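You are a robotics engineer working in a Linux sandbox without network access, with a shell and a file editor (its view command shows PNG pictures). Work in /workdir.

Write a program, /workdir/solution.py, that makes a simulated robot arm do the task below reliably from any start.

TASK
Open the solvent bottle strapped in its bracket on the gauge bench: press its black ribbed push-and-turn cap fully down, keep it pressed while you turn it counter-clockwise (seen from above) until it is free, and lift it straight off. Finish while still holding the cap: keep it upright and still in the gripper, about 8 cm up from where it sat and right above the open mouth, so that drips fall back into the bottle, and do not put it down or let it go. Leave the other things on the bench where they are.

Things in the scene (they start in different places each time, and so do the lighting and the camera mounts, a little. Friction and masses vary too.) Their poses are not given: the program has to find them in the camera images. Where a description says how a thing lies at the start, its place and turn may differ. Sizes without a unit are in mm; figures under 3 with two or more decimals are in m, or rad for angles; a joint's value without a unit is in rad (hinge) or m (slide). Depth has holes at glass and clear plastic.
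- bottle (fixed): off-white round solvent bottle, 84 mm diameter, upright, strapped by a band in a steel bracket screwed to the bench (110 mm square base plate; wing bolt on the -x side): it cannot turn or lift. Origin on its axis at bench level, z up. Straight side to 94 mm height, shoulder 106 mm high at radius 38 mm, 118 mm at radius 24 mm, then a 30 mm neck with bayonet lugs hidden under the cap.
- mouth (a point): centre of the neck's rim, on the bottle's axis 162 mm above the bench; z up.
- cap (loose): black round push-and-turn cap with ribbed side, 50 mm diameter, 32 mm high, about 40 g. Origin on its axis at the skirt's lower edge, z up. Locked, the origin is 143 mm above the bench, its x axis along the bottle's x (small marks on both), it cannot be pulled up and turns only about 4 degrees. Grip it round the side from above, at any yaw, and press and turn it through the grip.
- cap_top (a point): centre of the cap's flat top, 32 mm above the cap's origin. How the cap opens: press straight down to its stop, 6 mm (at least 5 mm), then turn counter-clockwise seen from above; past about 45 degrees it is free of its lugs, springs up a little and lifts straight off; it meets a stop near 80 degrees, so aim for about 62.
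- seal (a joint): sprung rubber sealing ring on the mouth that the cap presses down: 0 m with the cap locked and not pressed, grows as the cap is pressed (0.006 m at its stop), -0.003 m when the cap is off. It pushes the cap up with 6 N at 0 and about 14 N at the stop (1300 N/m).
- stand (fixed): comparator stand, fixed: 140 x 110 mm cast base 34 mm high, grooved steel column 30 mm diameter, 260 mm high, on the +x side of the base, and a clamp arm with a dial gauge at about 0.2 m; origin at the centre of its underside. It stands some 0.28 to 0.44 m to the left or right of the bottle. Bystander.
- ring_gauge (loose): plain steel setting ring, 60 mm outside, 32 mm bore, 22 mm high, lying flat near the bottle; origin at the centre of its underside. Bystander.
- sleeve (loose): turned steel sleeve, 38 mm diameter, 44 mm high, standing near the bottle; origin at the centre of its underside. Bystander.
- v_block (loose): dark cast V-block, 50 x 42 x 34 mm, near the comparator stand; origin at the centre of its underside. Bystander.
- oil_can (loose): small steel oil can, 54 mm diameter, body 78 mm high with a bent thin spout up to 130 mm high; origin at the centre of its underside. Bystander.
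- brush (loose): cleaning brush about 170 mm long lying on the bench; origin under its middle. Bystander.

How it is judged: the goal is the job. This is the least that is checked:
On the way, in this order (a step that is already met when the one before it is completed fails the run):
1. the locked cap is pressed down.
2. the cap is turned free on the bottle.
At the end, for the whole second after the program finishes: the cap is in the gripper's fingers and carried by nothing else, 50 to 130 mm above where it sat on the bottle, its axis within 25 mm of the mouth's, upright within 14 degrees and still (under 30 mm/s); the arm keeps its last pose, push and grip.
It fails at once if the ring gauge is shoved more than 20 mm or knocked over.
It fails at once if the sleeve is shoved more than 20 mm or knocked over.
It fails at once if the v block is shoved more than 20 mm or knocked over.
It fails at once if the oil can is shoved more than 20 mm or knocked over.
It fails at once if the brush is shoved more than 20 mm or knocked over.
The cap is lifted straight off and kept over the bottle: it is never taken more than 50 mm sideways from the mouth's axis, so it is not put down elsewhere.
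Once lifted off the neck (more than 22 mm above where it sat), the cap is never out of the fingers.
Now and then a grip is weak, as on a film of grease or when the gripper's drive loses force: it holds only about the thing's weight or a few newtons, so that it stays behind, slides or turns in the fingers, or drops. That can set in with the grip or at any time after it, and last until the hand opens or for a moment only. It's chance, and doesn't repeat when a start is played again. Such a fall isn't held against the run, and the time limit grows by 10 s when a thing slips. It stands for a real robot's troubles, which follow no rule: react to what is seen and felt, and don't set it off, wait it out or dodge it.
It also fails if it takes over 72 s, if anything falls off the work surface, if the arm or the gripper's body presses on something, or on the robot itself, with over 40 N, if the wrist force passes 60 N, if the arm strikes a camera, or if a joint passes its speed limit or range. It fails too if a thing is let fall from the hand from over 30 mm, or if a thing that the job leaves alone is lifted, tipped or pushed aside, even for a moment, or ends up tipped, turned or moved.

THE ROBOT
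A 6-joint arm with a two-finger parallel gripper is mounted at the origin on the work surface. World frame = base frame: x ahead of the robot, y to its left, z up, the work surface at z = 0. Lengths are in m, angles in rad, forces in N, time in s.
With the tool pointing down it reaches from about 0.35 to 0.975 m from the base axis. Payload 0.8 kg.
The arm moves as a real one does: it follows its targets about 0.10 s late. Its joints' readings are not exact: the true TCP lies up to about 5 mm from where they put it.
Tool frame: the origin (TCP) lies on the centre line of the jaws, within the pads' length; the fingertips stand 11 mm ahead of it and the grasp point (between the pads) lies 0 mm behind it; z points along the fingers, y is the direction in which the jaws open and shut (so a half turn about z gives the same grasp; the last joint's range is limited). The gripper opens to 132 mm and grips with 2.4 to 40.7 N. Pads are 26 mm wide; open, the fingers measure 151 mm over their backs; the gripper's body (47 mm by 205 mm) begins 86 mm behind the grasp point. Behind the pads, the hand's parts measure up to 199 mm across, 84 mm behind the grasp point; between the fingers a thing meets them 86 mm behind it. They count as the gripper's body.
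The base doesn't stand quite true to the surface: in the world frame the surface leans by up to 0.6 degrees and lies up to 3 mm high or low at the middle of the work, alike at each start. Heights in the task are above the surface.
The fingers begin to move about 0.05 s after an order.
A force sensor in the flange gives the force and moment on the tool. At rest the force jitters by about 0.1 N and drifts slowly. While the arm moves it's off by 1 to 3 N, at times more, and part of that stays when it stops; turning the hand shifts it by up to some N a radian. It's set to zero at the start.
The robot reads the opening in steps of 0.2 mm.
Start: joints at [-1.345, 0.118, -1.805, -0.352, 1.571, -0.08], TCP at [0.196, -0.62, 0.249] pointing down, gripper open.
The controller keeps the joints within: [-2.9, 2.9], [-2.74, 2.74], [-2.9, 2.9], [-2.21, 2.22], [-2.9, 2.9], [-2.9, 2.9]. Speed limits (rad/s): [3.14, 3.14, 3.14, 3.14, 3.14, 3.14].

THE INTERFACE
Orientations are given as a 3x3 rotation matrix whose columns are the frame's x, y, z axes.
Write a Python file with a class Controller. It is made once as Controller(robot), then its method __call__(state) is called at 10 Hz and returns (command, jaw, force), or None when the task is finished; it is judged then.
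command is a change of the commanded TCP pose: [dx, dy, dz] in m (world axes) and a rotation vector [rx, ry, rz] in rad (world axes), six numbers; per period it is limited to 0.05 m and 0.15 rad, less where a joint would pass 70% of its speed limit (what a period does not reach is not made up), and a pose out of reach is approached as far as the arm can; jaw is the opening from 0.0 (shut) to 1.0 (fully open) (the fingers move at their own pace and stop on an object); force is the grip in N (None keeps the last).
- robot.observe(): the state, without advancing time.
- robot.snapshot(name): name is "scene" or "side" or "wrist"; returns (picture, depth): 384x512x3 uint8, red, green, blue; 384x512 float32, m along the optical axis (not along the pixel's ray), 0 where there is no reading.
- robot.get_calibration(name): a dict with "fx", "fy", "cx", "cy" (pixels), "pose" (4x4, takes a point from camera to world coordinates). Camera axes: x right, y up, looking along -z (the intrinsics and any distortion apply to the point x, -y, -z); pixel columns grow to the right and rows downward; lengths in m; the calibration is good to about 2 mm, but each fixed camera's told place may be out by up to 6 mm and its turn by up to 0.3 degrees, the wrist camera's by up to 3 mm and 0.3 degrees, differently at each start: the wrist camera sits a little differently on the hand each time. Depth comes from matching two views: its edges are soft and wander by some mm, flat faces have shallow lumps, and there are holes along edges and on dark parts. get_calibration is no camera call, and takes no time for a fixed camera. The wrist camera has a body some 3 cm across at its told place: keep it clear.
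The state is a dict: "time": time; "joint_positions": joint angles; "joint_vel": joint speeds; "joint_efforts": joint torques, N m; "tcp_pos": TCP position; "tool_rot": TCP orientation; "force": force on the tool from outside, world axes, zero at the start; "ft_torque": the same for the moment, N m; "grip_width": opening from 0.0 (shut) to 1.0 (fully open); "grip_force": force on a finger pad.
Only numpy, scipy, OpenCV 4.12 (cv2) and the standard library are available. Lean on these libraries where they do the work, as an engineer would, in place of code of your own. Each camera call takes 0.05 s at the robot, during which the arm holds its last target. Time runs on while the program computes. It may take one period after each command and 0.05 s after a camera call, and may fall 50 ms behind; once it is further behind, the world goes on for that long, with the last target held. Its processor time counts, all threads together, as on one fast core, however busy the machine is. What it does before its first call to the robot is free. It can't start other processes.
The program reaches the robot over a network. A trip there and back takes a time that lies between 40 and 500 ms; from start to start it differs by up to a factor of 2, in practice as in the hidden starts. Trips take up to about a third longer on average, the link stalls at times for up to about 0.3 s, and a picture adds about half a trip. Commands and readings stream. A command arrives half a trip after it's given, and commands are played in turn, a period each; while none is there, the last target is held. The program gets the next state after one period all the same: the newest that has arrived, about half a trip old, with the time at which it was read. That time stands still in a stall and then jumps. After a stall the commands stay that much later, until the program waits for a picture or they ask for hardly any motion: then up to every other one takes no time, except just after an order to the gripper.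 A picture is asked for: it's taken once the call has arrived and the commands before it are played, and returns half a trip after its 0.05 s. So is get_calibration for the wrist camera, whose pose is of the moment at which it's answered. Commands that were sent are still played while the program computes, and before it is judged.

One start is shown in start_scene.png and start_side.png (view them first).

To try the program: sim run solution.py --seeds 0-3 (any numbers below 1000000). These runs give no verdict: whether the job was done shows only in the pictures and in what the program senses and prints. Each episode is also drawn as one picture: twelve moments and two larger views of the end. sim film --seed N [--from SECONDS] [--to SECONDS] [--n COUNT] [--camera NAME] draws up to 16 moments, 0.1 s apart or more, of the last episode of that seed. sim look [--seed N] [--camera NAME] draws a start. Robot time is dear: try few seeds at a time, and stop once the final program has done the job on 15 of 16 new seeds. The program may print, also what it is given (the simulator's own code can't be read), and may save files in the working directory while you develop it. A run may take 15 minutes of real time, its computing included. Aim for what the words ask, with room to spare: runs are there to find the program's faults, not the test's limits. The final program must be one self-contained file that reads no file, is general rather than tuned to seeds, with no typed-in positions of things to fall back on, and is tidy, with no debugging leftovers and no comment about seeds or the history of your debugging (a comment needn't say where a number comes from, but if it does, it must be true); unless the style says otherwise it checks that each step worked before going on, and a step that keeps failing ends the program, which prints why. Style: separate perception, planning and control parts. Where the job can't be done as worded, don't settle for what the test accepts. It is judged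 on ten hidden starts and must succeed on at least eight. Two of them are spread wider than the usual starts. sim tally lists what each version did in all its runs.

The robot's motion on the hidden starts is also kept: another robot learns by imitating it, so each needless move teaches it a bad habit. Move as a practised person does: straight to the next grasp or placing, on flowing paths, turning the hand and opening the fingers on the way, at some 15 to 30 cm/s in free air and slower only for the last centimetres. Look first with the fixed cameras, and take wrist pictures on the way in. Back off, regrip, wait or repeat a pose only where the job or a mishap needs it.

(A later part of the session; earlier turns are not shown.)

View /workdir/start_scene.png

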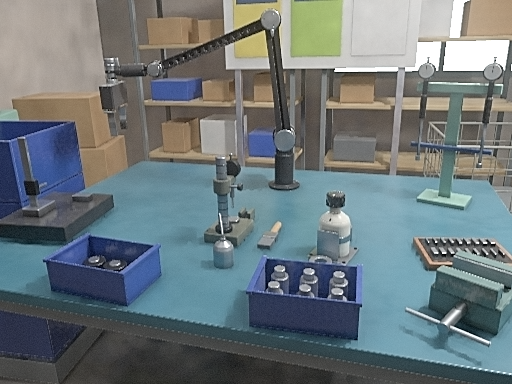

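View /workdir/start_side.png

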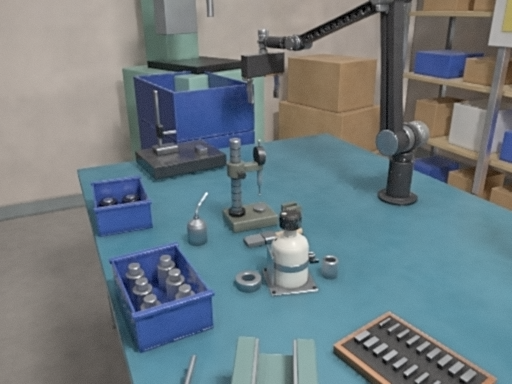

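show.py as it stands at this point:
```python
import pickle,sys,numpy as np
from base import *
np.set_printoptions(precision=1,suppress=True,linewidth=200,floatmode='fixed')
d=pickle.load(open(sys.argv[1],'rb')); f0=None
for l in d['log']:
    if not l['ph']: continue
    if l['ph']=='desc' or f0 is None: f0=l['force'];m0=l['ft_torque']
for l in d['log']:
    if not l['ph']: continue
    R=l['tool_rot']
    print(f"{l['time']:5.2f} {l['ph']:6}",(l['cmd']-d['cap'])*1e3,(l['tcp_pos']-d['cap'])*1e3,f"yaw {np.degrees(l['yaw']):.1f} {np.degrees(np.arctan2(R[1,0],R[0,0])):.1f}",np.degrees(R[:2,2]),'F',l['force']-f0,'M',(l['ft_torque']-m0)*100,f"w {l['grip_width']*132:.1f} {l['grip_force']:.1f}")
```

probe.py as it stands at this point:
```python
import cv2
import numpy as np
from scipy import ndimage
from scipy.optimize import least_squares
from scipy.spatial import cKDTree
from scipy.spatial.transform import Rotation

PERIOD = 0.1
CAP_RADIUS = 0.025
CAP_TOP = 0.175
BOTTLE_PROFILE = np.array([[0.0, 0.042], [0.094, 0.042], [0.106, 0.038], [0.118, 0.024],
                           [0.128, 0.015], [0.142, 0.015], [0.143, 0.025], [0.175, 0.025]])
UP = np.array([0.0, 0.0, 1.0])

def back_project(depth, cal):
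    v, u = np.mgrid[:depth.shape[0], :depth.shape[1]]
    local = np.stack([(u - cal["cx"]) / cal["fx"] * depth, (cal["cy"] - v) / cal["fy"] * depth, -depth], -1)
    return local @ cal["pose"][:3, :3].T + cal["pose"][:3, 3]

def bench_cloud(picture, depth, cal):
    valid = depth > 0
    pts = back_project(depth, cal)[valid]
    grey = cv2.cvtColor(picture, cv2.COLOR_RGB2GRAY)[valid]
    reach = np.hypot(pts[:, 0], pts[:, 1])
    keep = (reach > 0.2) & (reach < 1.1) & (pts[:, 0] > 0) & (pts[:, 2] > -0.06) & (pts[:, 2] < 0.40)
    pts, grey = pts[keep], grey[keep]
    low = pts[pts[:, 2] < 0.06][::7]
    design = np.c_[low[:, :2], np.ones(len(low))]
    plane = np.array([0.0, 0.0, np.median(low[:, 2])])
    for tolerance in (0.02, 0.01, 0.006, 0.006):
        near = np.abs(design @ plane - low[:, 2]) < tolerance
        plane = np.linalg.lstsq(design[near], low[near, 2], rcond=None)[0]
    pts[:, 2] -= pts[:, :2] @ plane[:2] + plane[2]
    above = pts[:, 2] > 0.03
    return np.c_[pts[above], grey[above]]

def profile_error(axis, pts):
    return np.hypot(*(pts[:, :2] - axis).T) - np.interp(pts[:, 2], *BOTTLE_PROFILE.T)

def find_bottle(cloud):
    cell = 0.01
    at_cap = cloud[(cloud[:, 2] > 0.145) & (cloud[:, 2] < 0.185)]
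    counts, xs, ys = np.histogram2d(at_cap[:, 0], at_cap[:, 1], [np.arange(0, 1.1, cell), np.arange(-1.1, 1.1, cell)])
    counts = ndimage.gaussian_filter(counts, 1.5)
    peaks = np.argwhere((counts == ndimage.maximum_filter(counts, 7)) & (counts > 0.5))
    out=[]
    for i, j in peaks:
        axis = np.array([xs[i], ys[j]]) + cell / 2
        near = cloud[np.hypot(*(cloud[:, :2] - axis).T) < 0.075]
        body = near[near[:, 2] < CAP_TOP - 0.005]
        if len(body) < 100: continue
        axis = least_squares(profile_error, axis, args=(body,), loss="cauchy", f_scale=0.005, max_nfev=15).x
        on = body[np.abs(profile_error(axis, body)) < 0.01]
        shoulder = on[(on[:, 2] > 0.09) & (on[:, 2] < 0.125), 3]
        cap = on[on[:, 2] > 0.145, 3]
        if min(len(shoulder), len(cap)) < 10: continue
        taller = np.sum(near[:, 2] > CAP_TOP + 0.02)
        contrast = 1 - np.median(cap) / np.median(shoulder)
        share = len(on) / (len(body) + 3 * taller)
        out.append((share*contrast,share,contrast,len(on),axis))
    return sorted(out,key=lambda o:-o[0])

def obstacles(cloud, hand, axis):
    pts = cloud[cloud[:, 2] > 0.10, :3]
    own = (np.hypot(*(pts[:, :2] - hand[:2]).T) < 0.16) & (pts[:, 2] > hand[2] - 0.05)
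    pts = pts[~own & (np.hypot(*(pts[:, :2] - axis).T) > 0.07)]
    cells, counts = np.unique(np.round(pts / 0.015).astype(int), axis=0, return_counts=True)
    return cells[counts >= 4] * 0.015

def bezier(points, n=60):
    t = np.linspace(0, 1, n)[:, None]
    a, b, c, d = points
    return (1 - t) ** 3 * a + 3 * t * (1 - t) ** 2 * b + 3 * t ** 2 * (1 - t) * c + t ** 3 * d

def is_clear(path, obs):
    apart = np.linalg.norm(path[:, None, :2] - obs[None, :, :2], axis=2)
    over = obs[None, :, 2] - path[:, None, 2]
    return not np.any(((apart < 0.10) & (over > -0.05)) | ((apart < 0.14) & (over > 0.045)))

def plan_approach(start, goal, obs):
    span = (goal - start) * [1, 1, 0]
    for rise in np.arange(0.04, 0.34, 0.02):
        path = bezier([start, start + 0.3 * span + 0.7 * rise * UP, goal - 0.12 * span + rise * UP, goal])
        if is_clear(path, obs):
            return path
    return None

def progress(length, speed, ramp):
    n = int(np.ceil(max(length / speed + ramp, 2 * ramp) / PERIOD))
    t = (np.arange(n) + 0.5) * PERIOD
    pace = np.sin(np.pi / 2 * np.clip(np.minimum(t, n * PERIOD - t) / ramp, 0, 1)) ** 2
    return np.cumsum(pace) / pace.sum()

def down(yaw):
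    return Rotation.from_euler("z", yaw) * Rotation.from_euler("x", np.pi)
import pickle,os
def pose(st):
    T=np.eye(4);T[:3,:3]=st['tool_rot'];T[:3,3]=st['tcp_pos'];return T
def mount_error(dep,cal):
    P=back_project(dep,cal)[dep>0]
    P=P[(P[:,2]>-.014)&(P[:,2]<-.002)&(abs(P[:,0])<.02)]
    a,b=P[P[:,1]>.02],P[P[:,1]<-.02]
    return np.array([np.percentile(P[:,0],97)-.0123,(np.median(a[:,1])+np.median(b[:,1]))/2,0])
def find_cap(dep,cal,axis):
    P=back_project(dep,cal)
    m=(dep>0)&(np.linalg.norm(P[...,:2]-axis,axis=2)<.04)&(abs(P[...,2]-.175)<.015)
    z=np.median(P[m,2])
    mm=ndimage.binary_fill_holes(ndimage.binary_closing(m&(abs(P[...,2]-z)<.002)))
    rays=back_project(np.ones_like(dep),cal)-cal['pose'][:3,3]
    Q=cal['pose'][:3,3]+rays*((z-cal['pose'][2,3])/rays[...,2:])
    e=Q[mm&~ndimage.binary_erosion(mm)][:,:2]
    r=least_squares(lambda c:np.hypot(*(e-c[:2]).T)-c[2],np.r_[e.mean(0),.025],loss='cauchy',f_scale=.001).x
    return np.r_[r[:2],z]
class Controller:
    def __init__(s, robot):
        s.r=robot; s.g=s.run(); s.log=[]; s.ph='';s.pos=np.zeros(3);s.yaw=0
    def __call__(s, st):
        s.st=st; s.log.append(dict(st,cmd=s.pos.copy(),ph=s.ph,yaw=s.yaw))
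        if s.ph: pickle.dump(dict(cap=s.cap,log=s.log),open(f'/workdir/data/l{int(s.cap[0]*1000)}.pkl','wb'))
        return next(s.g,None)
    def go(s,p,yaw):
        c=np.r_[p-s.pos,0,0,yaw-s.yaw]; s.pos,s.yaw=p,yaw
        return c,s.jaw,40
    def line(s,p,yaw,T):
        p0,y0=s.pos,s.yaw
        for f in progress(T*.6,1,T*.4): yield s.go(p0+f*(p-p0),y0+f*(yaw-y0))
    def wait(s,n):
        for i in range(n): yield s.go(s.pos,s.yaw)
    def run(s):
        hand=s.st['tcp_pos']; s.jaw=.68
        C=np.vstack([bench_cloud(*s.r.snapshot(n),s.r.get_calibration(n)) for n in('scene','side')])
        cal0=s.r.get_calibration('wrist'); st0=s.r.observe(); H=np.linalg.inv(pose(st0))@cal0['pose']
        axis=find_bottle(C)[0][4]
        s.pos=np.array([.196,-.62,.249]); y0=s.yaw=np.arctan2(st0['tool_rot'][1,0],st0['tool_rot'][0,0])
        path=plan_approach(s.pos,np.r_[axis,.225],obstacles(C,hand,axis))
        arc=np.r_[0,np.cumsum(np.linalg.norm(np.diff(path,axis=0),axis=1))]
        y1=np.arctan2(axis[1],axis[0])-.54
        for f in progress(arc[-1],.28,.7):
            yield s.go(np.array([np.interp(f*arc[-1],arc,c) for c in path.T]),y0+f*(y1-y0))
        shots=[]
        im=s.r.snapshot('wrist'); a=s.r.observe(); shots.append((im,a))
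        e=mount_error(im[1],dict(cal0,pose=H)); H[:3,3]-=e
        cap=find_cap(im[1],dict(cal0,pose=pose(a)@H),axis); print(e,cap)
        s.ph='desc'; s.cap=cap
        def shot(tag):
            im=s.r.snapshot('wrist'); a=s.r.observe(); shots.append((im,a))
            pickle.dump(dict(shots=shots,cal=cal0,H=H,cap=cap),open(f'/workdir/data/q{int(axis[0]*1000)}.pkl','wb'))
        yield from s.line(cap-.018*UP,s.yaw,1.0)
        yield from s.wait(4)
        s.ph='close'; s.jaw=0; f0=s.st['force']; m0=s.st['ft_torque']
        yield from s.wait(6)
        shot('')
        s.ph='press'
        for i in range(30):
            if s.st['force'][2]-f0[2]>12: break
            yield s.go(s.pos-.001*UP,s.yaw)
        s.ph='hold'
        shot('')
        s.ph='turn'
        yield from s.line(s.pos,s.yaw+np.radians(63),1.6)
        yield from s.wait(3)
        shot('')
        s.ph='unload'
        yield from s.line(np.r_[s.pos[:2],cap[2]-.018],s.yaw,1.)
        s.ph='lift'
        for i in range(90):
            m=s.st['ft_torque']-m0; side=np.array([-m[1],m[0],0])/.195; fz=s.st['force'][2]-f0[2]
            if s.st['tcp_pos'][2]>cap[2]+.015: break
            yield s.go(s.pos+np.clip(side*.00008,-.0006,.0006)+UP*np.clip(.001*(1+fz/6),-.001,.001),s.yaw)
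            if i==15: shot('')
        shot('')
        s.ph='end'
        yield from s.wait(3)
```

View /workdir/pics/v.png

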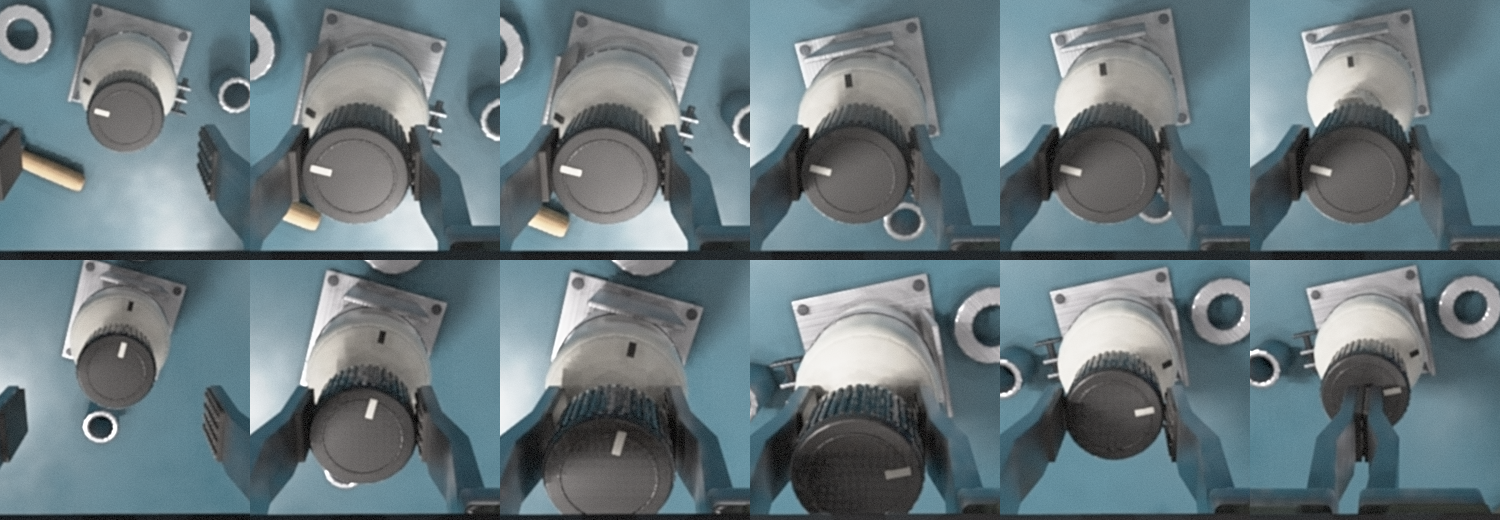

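```bash
cd /workdir; python3 - <<'E'
s=open('probe.py').read()
s=s.replace("""        s.ph='end'
""","""        s.ph='end'
        yield from s.line(s.pos+.05*UP,s.yaw,1.)
        shot('')
        ax=np.array([-np.sin(s.yaw),np.cos(s.yaw),0]); fw=np.array([np.cos(s.yaw),np.sin(s.yaw),0])
        for i in range(20): yield np.r_[.0*fw+.0*UP,ax*.04],0,40
        shot('')
        for i in range(10): yield np.r_[-.003*fw,ax*.02],0,40
        shot('')
""")
open('probe2.py','w').write(s)
E
rm data/l* data/q*; sim run probe2.py --seeds 1; python3 - <<'E'
import pickle,glob,cv2,numpy as np
d=pickle.load(open(glob.glob('/workdir/data/q*')[0],'rb'))
cv2.imwrite('/workdir/pics/v.png',np.hstack([cv2.resize(s[0][0][20:300,140:340,::-1],None,fx=2.6,fy=2.6,interpolation=cv2.INTER_CUBIC) for s in d['shots'][-3:]]))
E
python3 show.py data/l*.pkl | grep -E 'lift' | cut -c1-150 | awk 'NR%2'
```

View /workdir/pics/v.png

```text
seed 1: ran (28.5 s, 0.07 s of it while the program computed)
  peaks (forces smoothed over 0.04 s; joint_speed as a share of its limit): {'wrist_N': 21.32, 'joint_speed': 0.37}
  printed:
    [ 2.41530611e-05 -4.19978041e-03  0.00000000e+00] [ 0.42008033 -0.18492446  0.17618259]
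seed 1 drawn, picture: /workdir/pics/film_15_1.png
1 run
12.38 lift   [ -0.1   0.3 -17.0] [  3.6   3.2 -20.5] yaw 9.3 9.2 [0.9 0.7] F [1.9 7.7 9.1] M [ 50.2 -17.9   4.6] w 49.6 40.0
12.57 lift   [  0.2   0.7 -15.0] [  3.5   3.2 -18.2] yaw 9.3 9.2 [0.8 0.7] F [4.2 7.2 7.5] M [ 25.0 -62.1   7.2] w 49.6 40.0
12.78 lift   [  0.7   0.9 -13.0] [  3.0   3.1 -17.8] yaw 9.3 9.3 [0.7 0.7] F [3.9 6.8 6.9] M [ 20.5 -63.5   9.3] w 49.6 40.0
12.96 lift   [  1.2   1.0 -11.0] [  1.9   3.0 -17.1] yaw 9.3 9.3 [0.5 0.6] F [4.4 6.6 5.8] M [ 14.0 -59.4   9.5] w 49.6 40.0
13.16 lift   [ 1.7  1.1 -9.0] [  1.0   3.3 -16.1] yaw 9.3 9.3 [0.3 0.7] F [4.8 5.8 3.5] M [  9.6 -85.9   8.9] w 49.6 40.0
13.37 lift   [ 2.5  1.2 -7.0] [  0.7   3.6 -14.6] yaw 9.3 9.2 [0.2 0.8] F [7.0 6.1 1.4] M [   6.0 -114.5    8.5] w 49.6 40.0
13.57 lift   [ 3.5  1.2 -5.0] [  0.6   3.8 -14.0] yaw 9.3 9.1 [0.1 0.9] F [ 9.8  4.4 -2.2] M [ -25.5 -172.3    6.8] w 49.6 40.0
13.68 lift   [ 4.7  1.0 -3.8] [  0.6   3.8 -13.3] yaw 9.3 9.1 [0.0 0.9] F [ 9.3  4.6 -2.4] M [ -21.7 -161.3    7.3] w 49.6 40.0
14.53 lift   [ 5.9  0.8 -2.7] [ 1.2  3.1 -8.4] yaw 9.3 9.5 [-0.7  0.5] F [ 0.9  8.3 -1.1] M [ 44.5 -17.2   9.2] w 49.6 40.0
14.68 lift   [ 5.9  1.2 -1.0] [ 1.9  2.9 -7.0] yaw 9.3 9.4 [-0.6  0.4] F [ 0.5  8.6 -0.9] M [55.8  3.0 10.0] w 49.6 40.0
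14.93 lift   [5.8 1.7 0.8] [ 2.5  2.2 -5.5] yaw 9.3 9.1 [-0.6  0.2] F [-2.0  9.3 -1.2] M [72.5 48.4 10.0] w 49.6 40.0
15.09 lift   [5.4 2.4 2.4] [ 2.8  2.4 -5.0] yaw 9.3 9.5 [-0.6  0.2] F [-3.1  9.3 -1.1] M [87.9 70.5  9.9] w 49.6 40.0
15.35 lift   [4.7 3.1 3.9] [ 3.3  2.6 -2.5] yaw 9.3 9.6 [-0.4  0.1] F [-2.8  9.5 -1.6] M [88.6 76.3  8.2] w 49.6 40.0
15.53 lift   [4.6 3.5 4.8] [ 3.6 -0.3 -0.0] yaw 9.3 9.1 [-0.4 -0.6] F [  5.9   3.9 -10.5] M [ -55.9 -105.5    6.0] w 49.6 40.0
15.72 lift   [5.6 2.9 3.0] [ 3.0 -0.2  0.4] yaw 9.3 8.8 [-0.3 -0.3] F [ 10.1   1.6 -15.6] M [-100.5 -197.2   -5.2] w 49.8 40.0
15.94 lift   [6.4 2.4 1.5] [-0.5  0.7  0.3] yaw 9.3 9.1 [-1.0 -0.6] F [  2.8   4.9 -10.9] M [-28.3 -44.3   8.2] w 49.6 40.0
16.13 lift   [ 6.7  2.1 -0.1] [-0.6  0.7  0.2] yaw 9.3 8.9 [-0.8 -0.1] F [  0.6   5.1 -10.1] M [-15.3 -14.7   8.4] w 49.6 40.0
16.36 lift   [ 6.7  2.0 -1.5] [ 0.1  0.5 -0.1] yaw 9.3 9.6 [-0.7 -0.3] F [-3.6  6.9 -8.2] M [10.6 74.1 17.3] w 49.6 40.0
16.55 lift   [ 6.1  2.1 -2.0] [ 2.7  0.3 -0.3] yaw 9.3 9.4 [-0.4 -0.5] F [-3.9  5.8 -6.1] M [-8.0 79.6 16.3] w 49.6 40.0
16.74 lift   [ 5.5  2.0 -1.9] [ 5.4  0.5 -0.3] yaw 9.3 9.3 [-0.1 -0.4] F [-2.7  4.9 -4.2] M [-28.5  56.8  14.6] w 49.6 40.0
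16.95 lift   [ 5.0  1.8 -1.3] [ 6.1  0.8 -0.3] yaw 9.3 9.3 [ 0.0 -0.3] F [-3.3  4.0 -3.6] M [-30.0  64.6  13.1] w 49.6 40.0
17.15 lift   [ 4.4  1.5 -0.5] [ 6.1  0.8 -0.2] yaw 9.3 9.3 [ 0.0 -0.3] F [-3.1  4.1 -3.6] M [-31.9  65.8  12.5] w 49.6 40.0
17.35 lift   [3.9 1.3 0.3] [ 6.1  0.8 -0.2] yaw 9.3 9.3 [ 0.0 -0.3] F [-3.0  4.0 -4.0] M [-34.6  61.3  13.0] w 49.6 40.0
17.52 lift   [3.4 1.0 1.0] [ 5.9  0.9 -0.2] yaw 9.3 9.4 [-0.0 -0.3] F [-0.9  3.0 -4.7] M [-53.3  25.9  11.9] w 49.6 40.0
17.72 lift   [3.4 0.4 1.1] [5.2 1.3 0.6] yaw 9.3 8.8 [-0.0 -0.2] F [ 1.9  2.8 -8.0] M [-81.2 -25.7   6.0] w 49.6 40.0
17.87 lift   [ 3.4 -0.1  1.5] [5.0 2.3 2.5] yaw 9.3 9.7 [0.2 0.1] F [-2.2  5.1 -1.7] M [-10.9  62.6  13.4] w 49.6 40.0
18.07 lift   [ 2.9 -0.2  2.8] [4.8 2.4 3.1] yaw 9.3 9.5 [0.3 0.3] F [-1.8  5.4 -2.8] M [-10.4  41.6  12.7] w 49.6 40.0
18.34 lift   [ 2.6 -0.2  3.9] [4.8 2.3 3.1] yaw 9.3 9.4 [0.4 0.4] F [-1.2  6.3 -2.5] M [15.7 34.0 11.1] w 49.6 40.0
18.55 lift   [ 2.3 -0.0  5.1] [4.7 2.3 3.3] yaw 9.3 9.5 [0.3 0.3] F [-0.7  6.2 -1.9] M [14.0 15.9 10.1] w 49.6 40.0
18.75 lift   [2.2 0.1 6.6] [4.6 2.5 5.0] yaw 9.3 9.7 [0.2 0.0] F [ 0.2  5.6 -0.7] M [ 9.9 11.4  9.8] w 49.6 40.0
18.93 lift   [2.1 0.1 8.4] [4.4 2.2 6.4] yaw 9.3 9.6 [0.3 0.1] F [0.9 5.5 0.2] M [ 4.8 -0.8 10.3] w 49.6 40.0
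19.10 lift   [ 2.1  0.2 10.4] [2.9 1.4 6.5] yaw 9.3 9.4 [0.2 0.1] F [ 0.8  5.7 -0.3] M [ 5.1 -1.0  9.8] w 49.6 40.0
19.33 lift   [ 2.2  0.2 12.3] [1.0 0.8 6.8] yaw 9.3 9.3 [-0.1  0.1] F [ 0.9  5.5 -0.0] M [ 5.3 -0.1 10.5] w 49.6 40.0
19.49 lift   [ 2.2  0.3 14.2] [0.1 1.2 7.1] yaw 9.3 9.3 [-0.2  0.1] F [ 1.1  5.3 -0.1] M [ 4.6 -1.1  9.7] w 49.6 40.0
19.74 lift   [ 2.2  0.3 16.2] [ 1.3  0.4 11.3] yaw 9.3 9.3 [-0.1  0.0] F [ 0.0  5.2 -0.2] M [4.3 1.0 9.3] w 49.6 40.0
19.92 lift   [ 2.2  0.3 18.1] [ 1.5  0.2 13.5] yaw 9.3 9.3 [-0.0  0.0] F [ 0.6  5.4 -0.2] M [4.2 0.1 9.7] w 49.6 40.0
20.14 lift   [ 2.2  0.4 20.0] [ 1.6  0.2 15.6] yaw 9.3 9.3 [-0.0  0.0] F [ 0.3  5.9 -0.4] M [ 4.4  0.2 10.5] w 49.6 40.0
```

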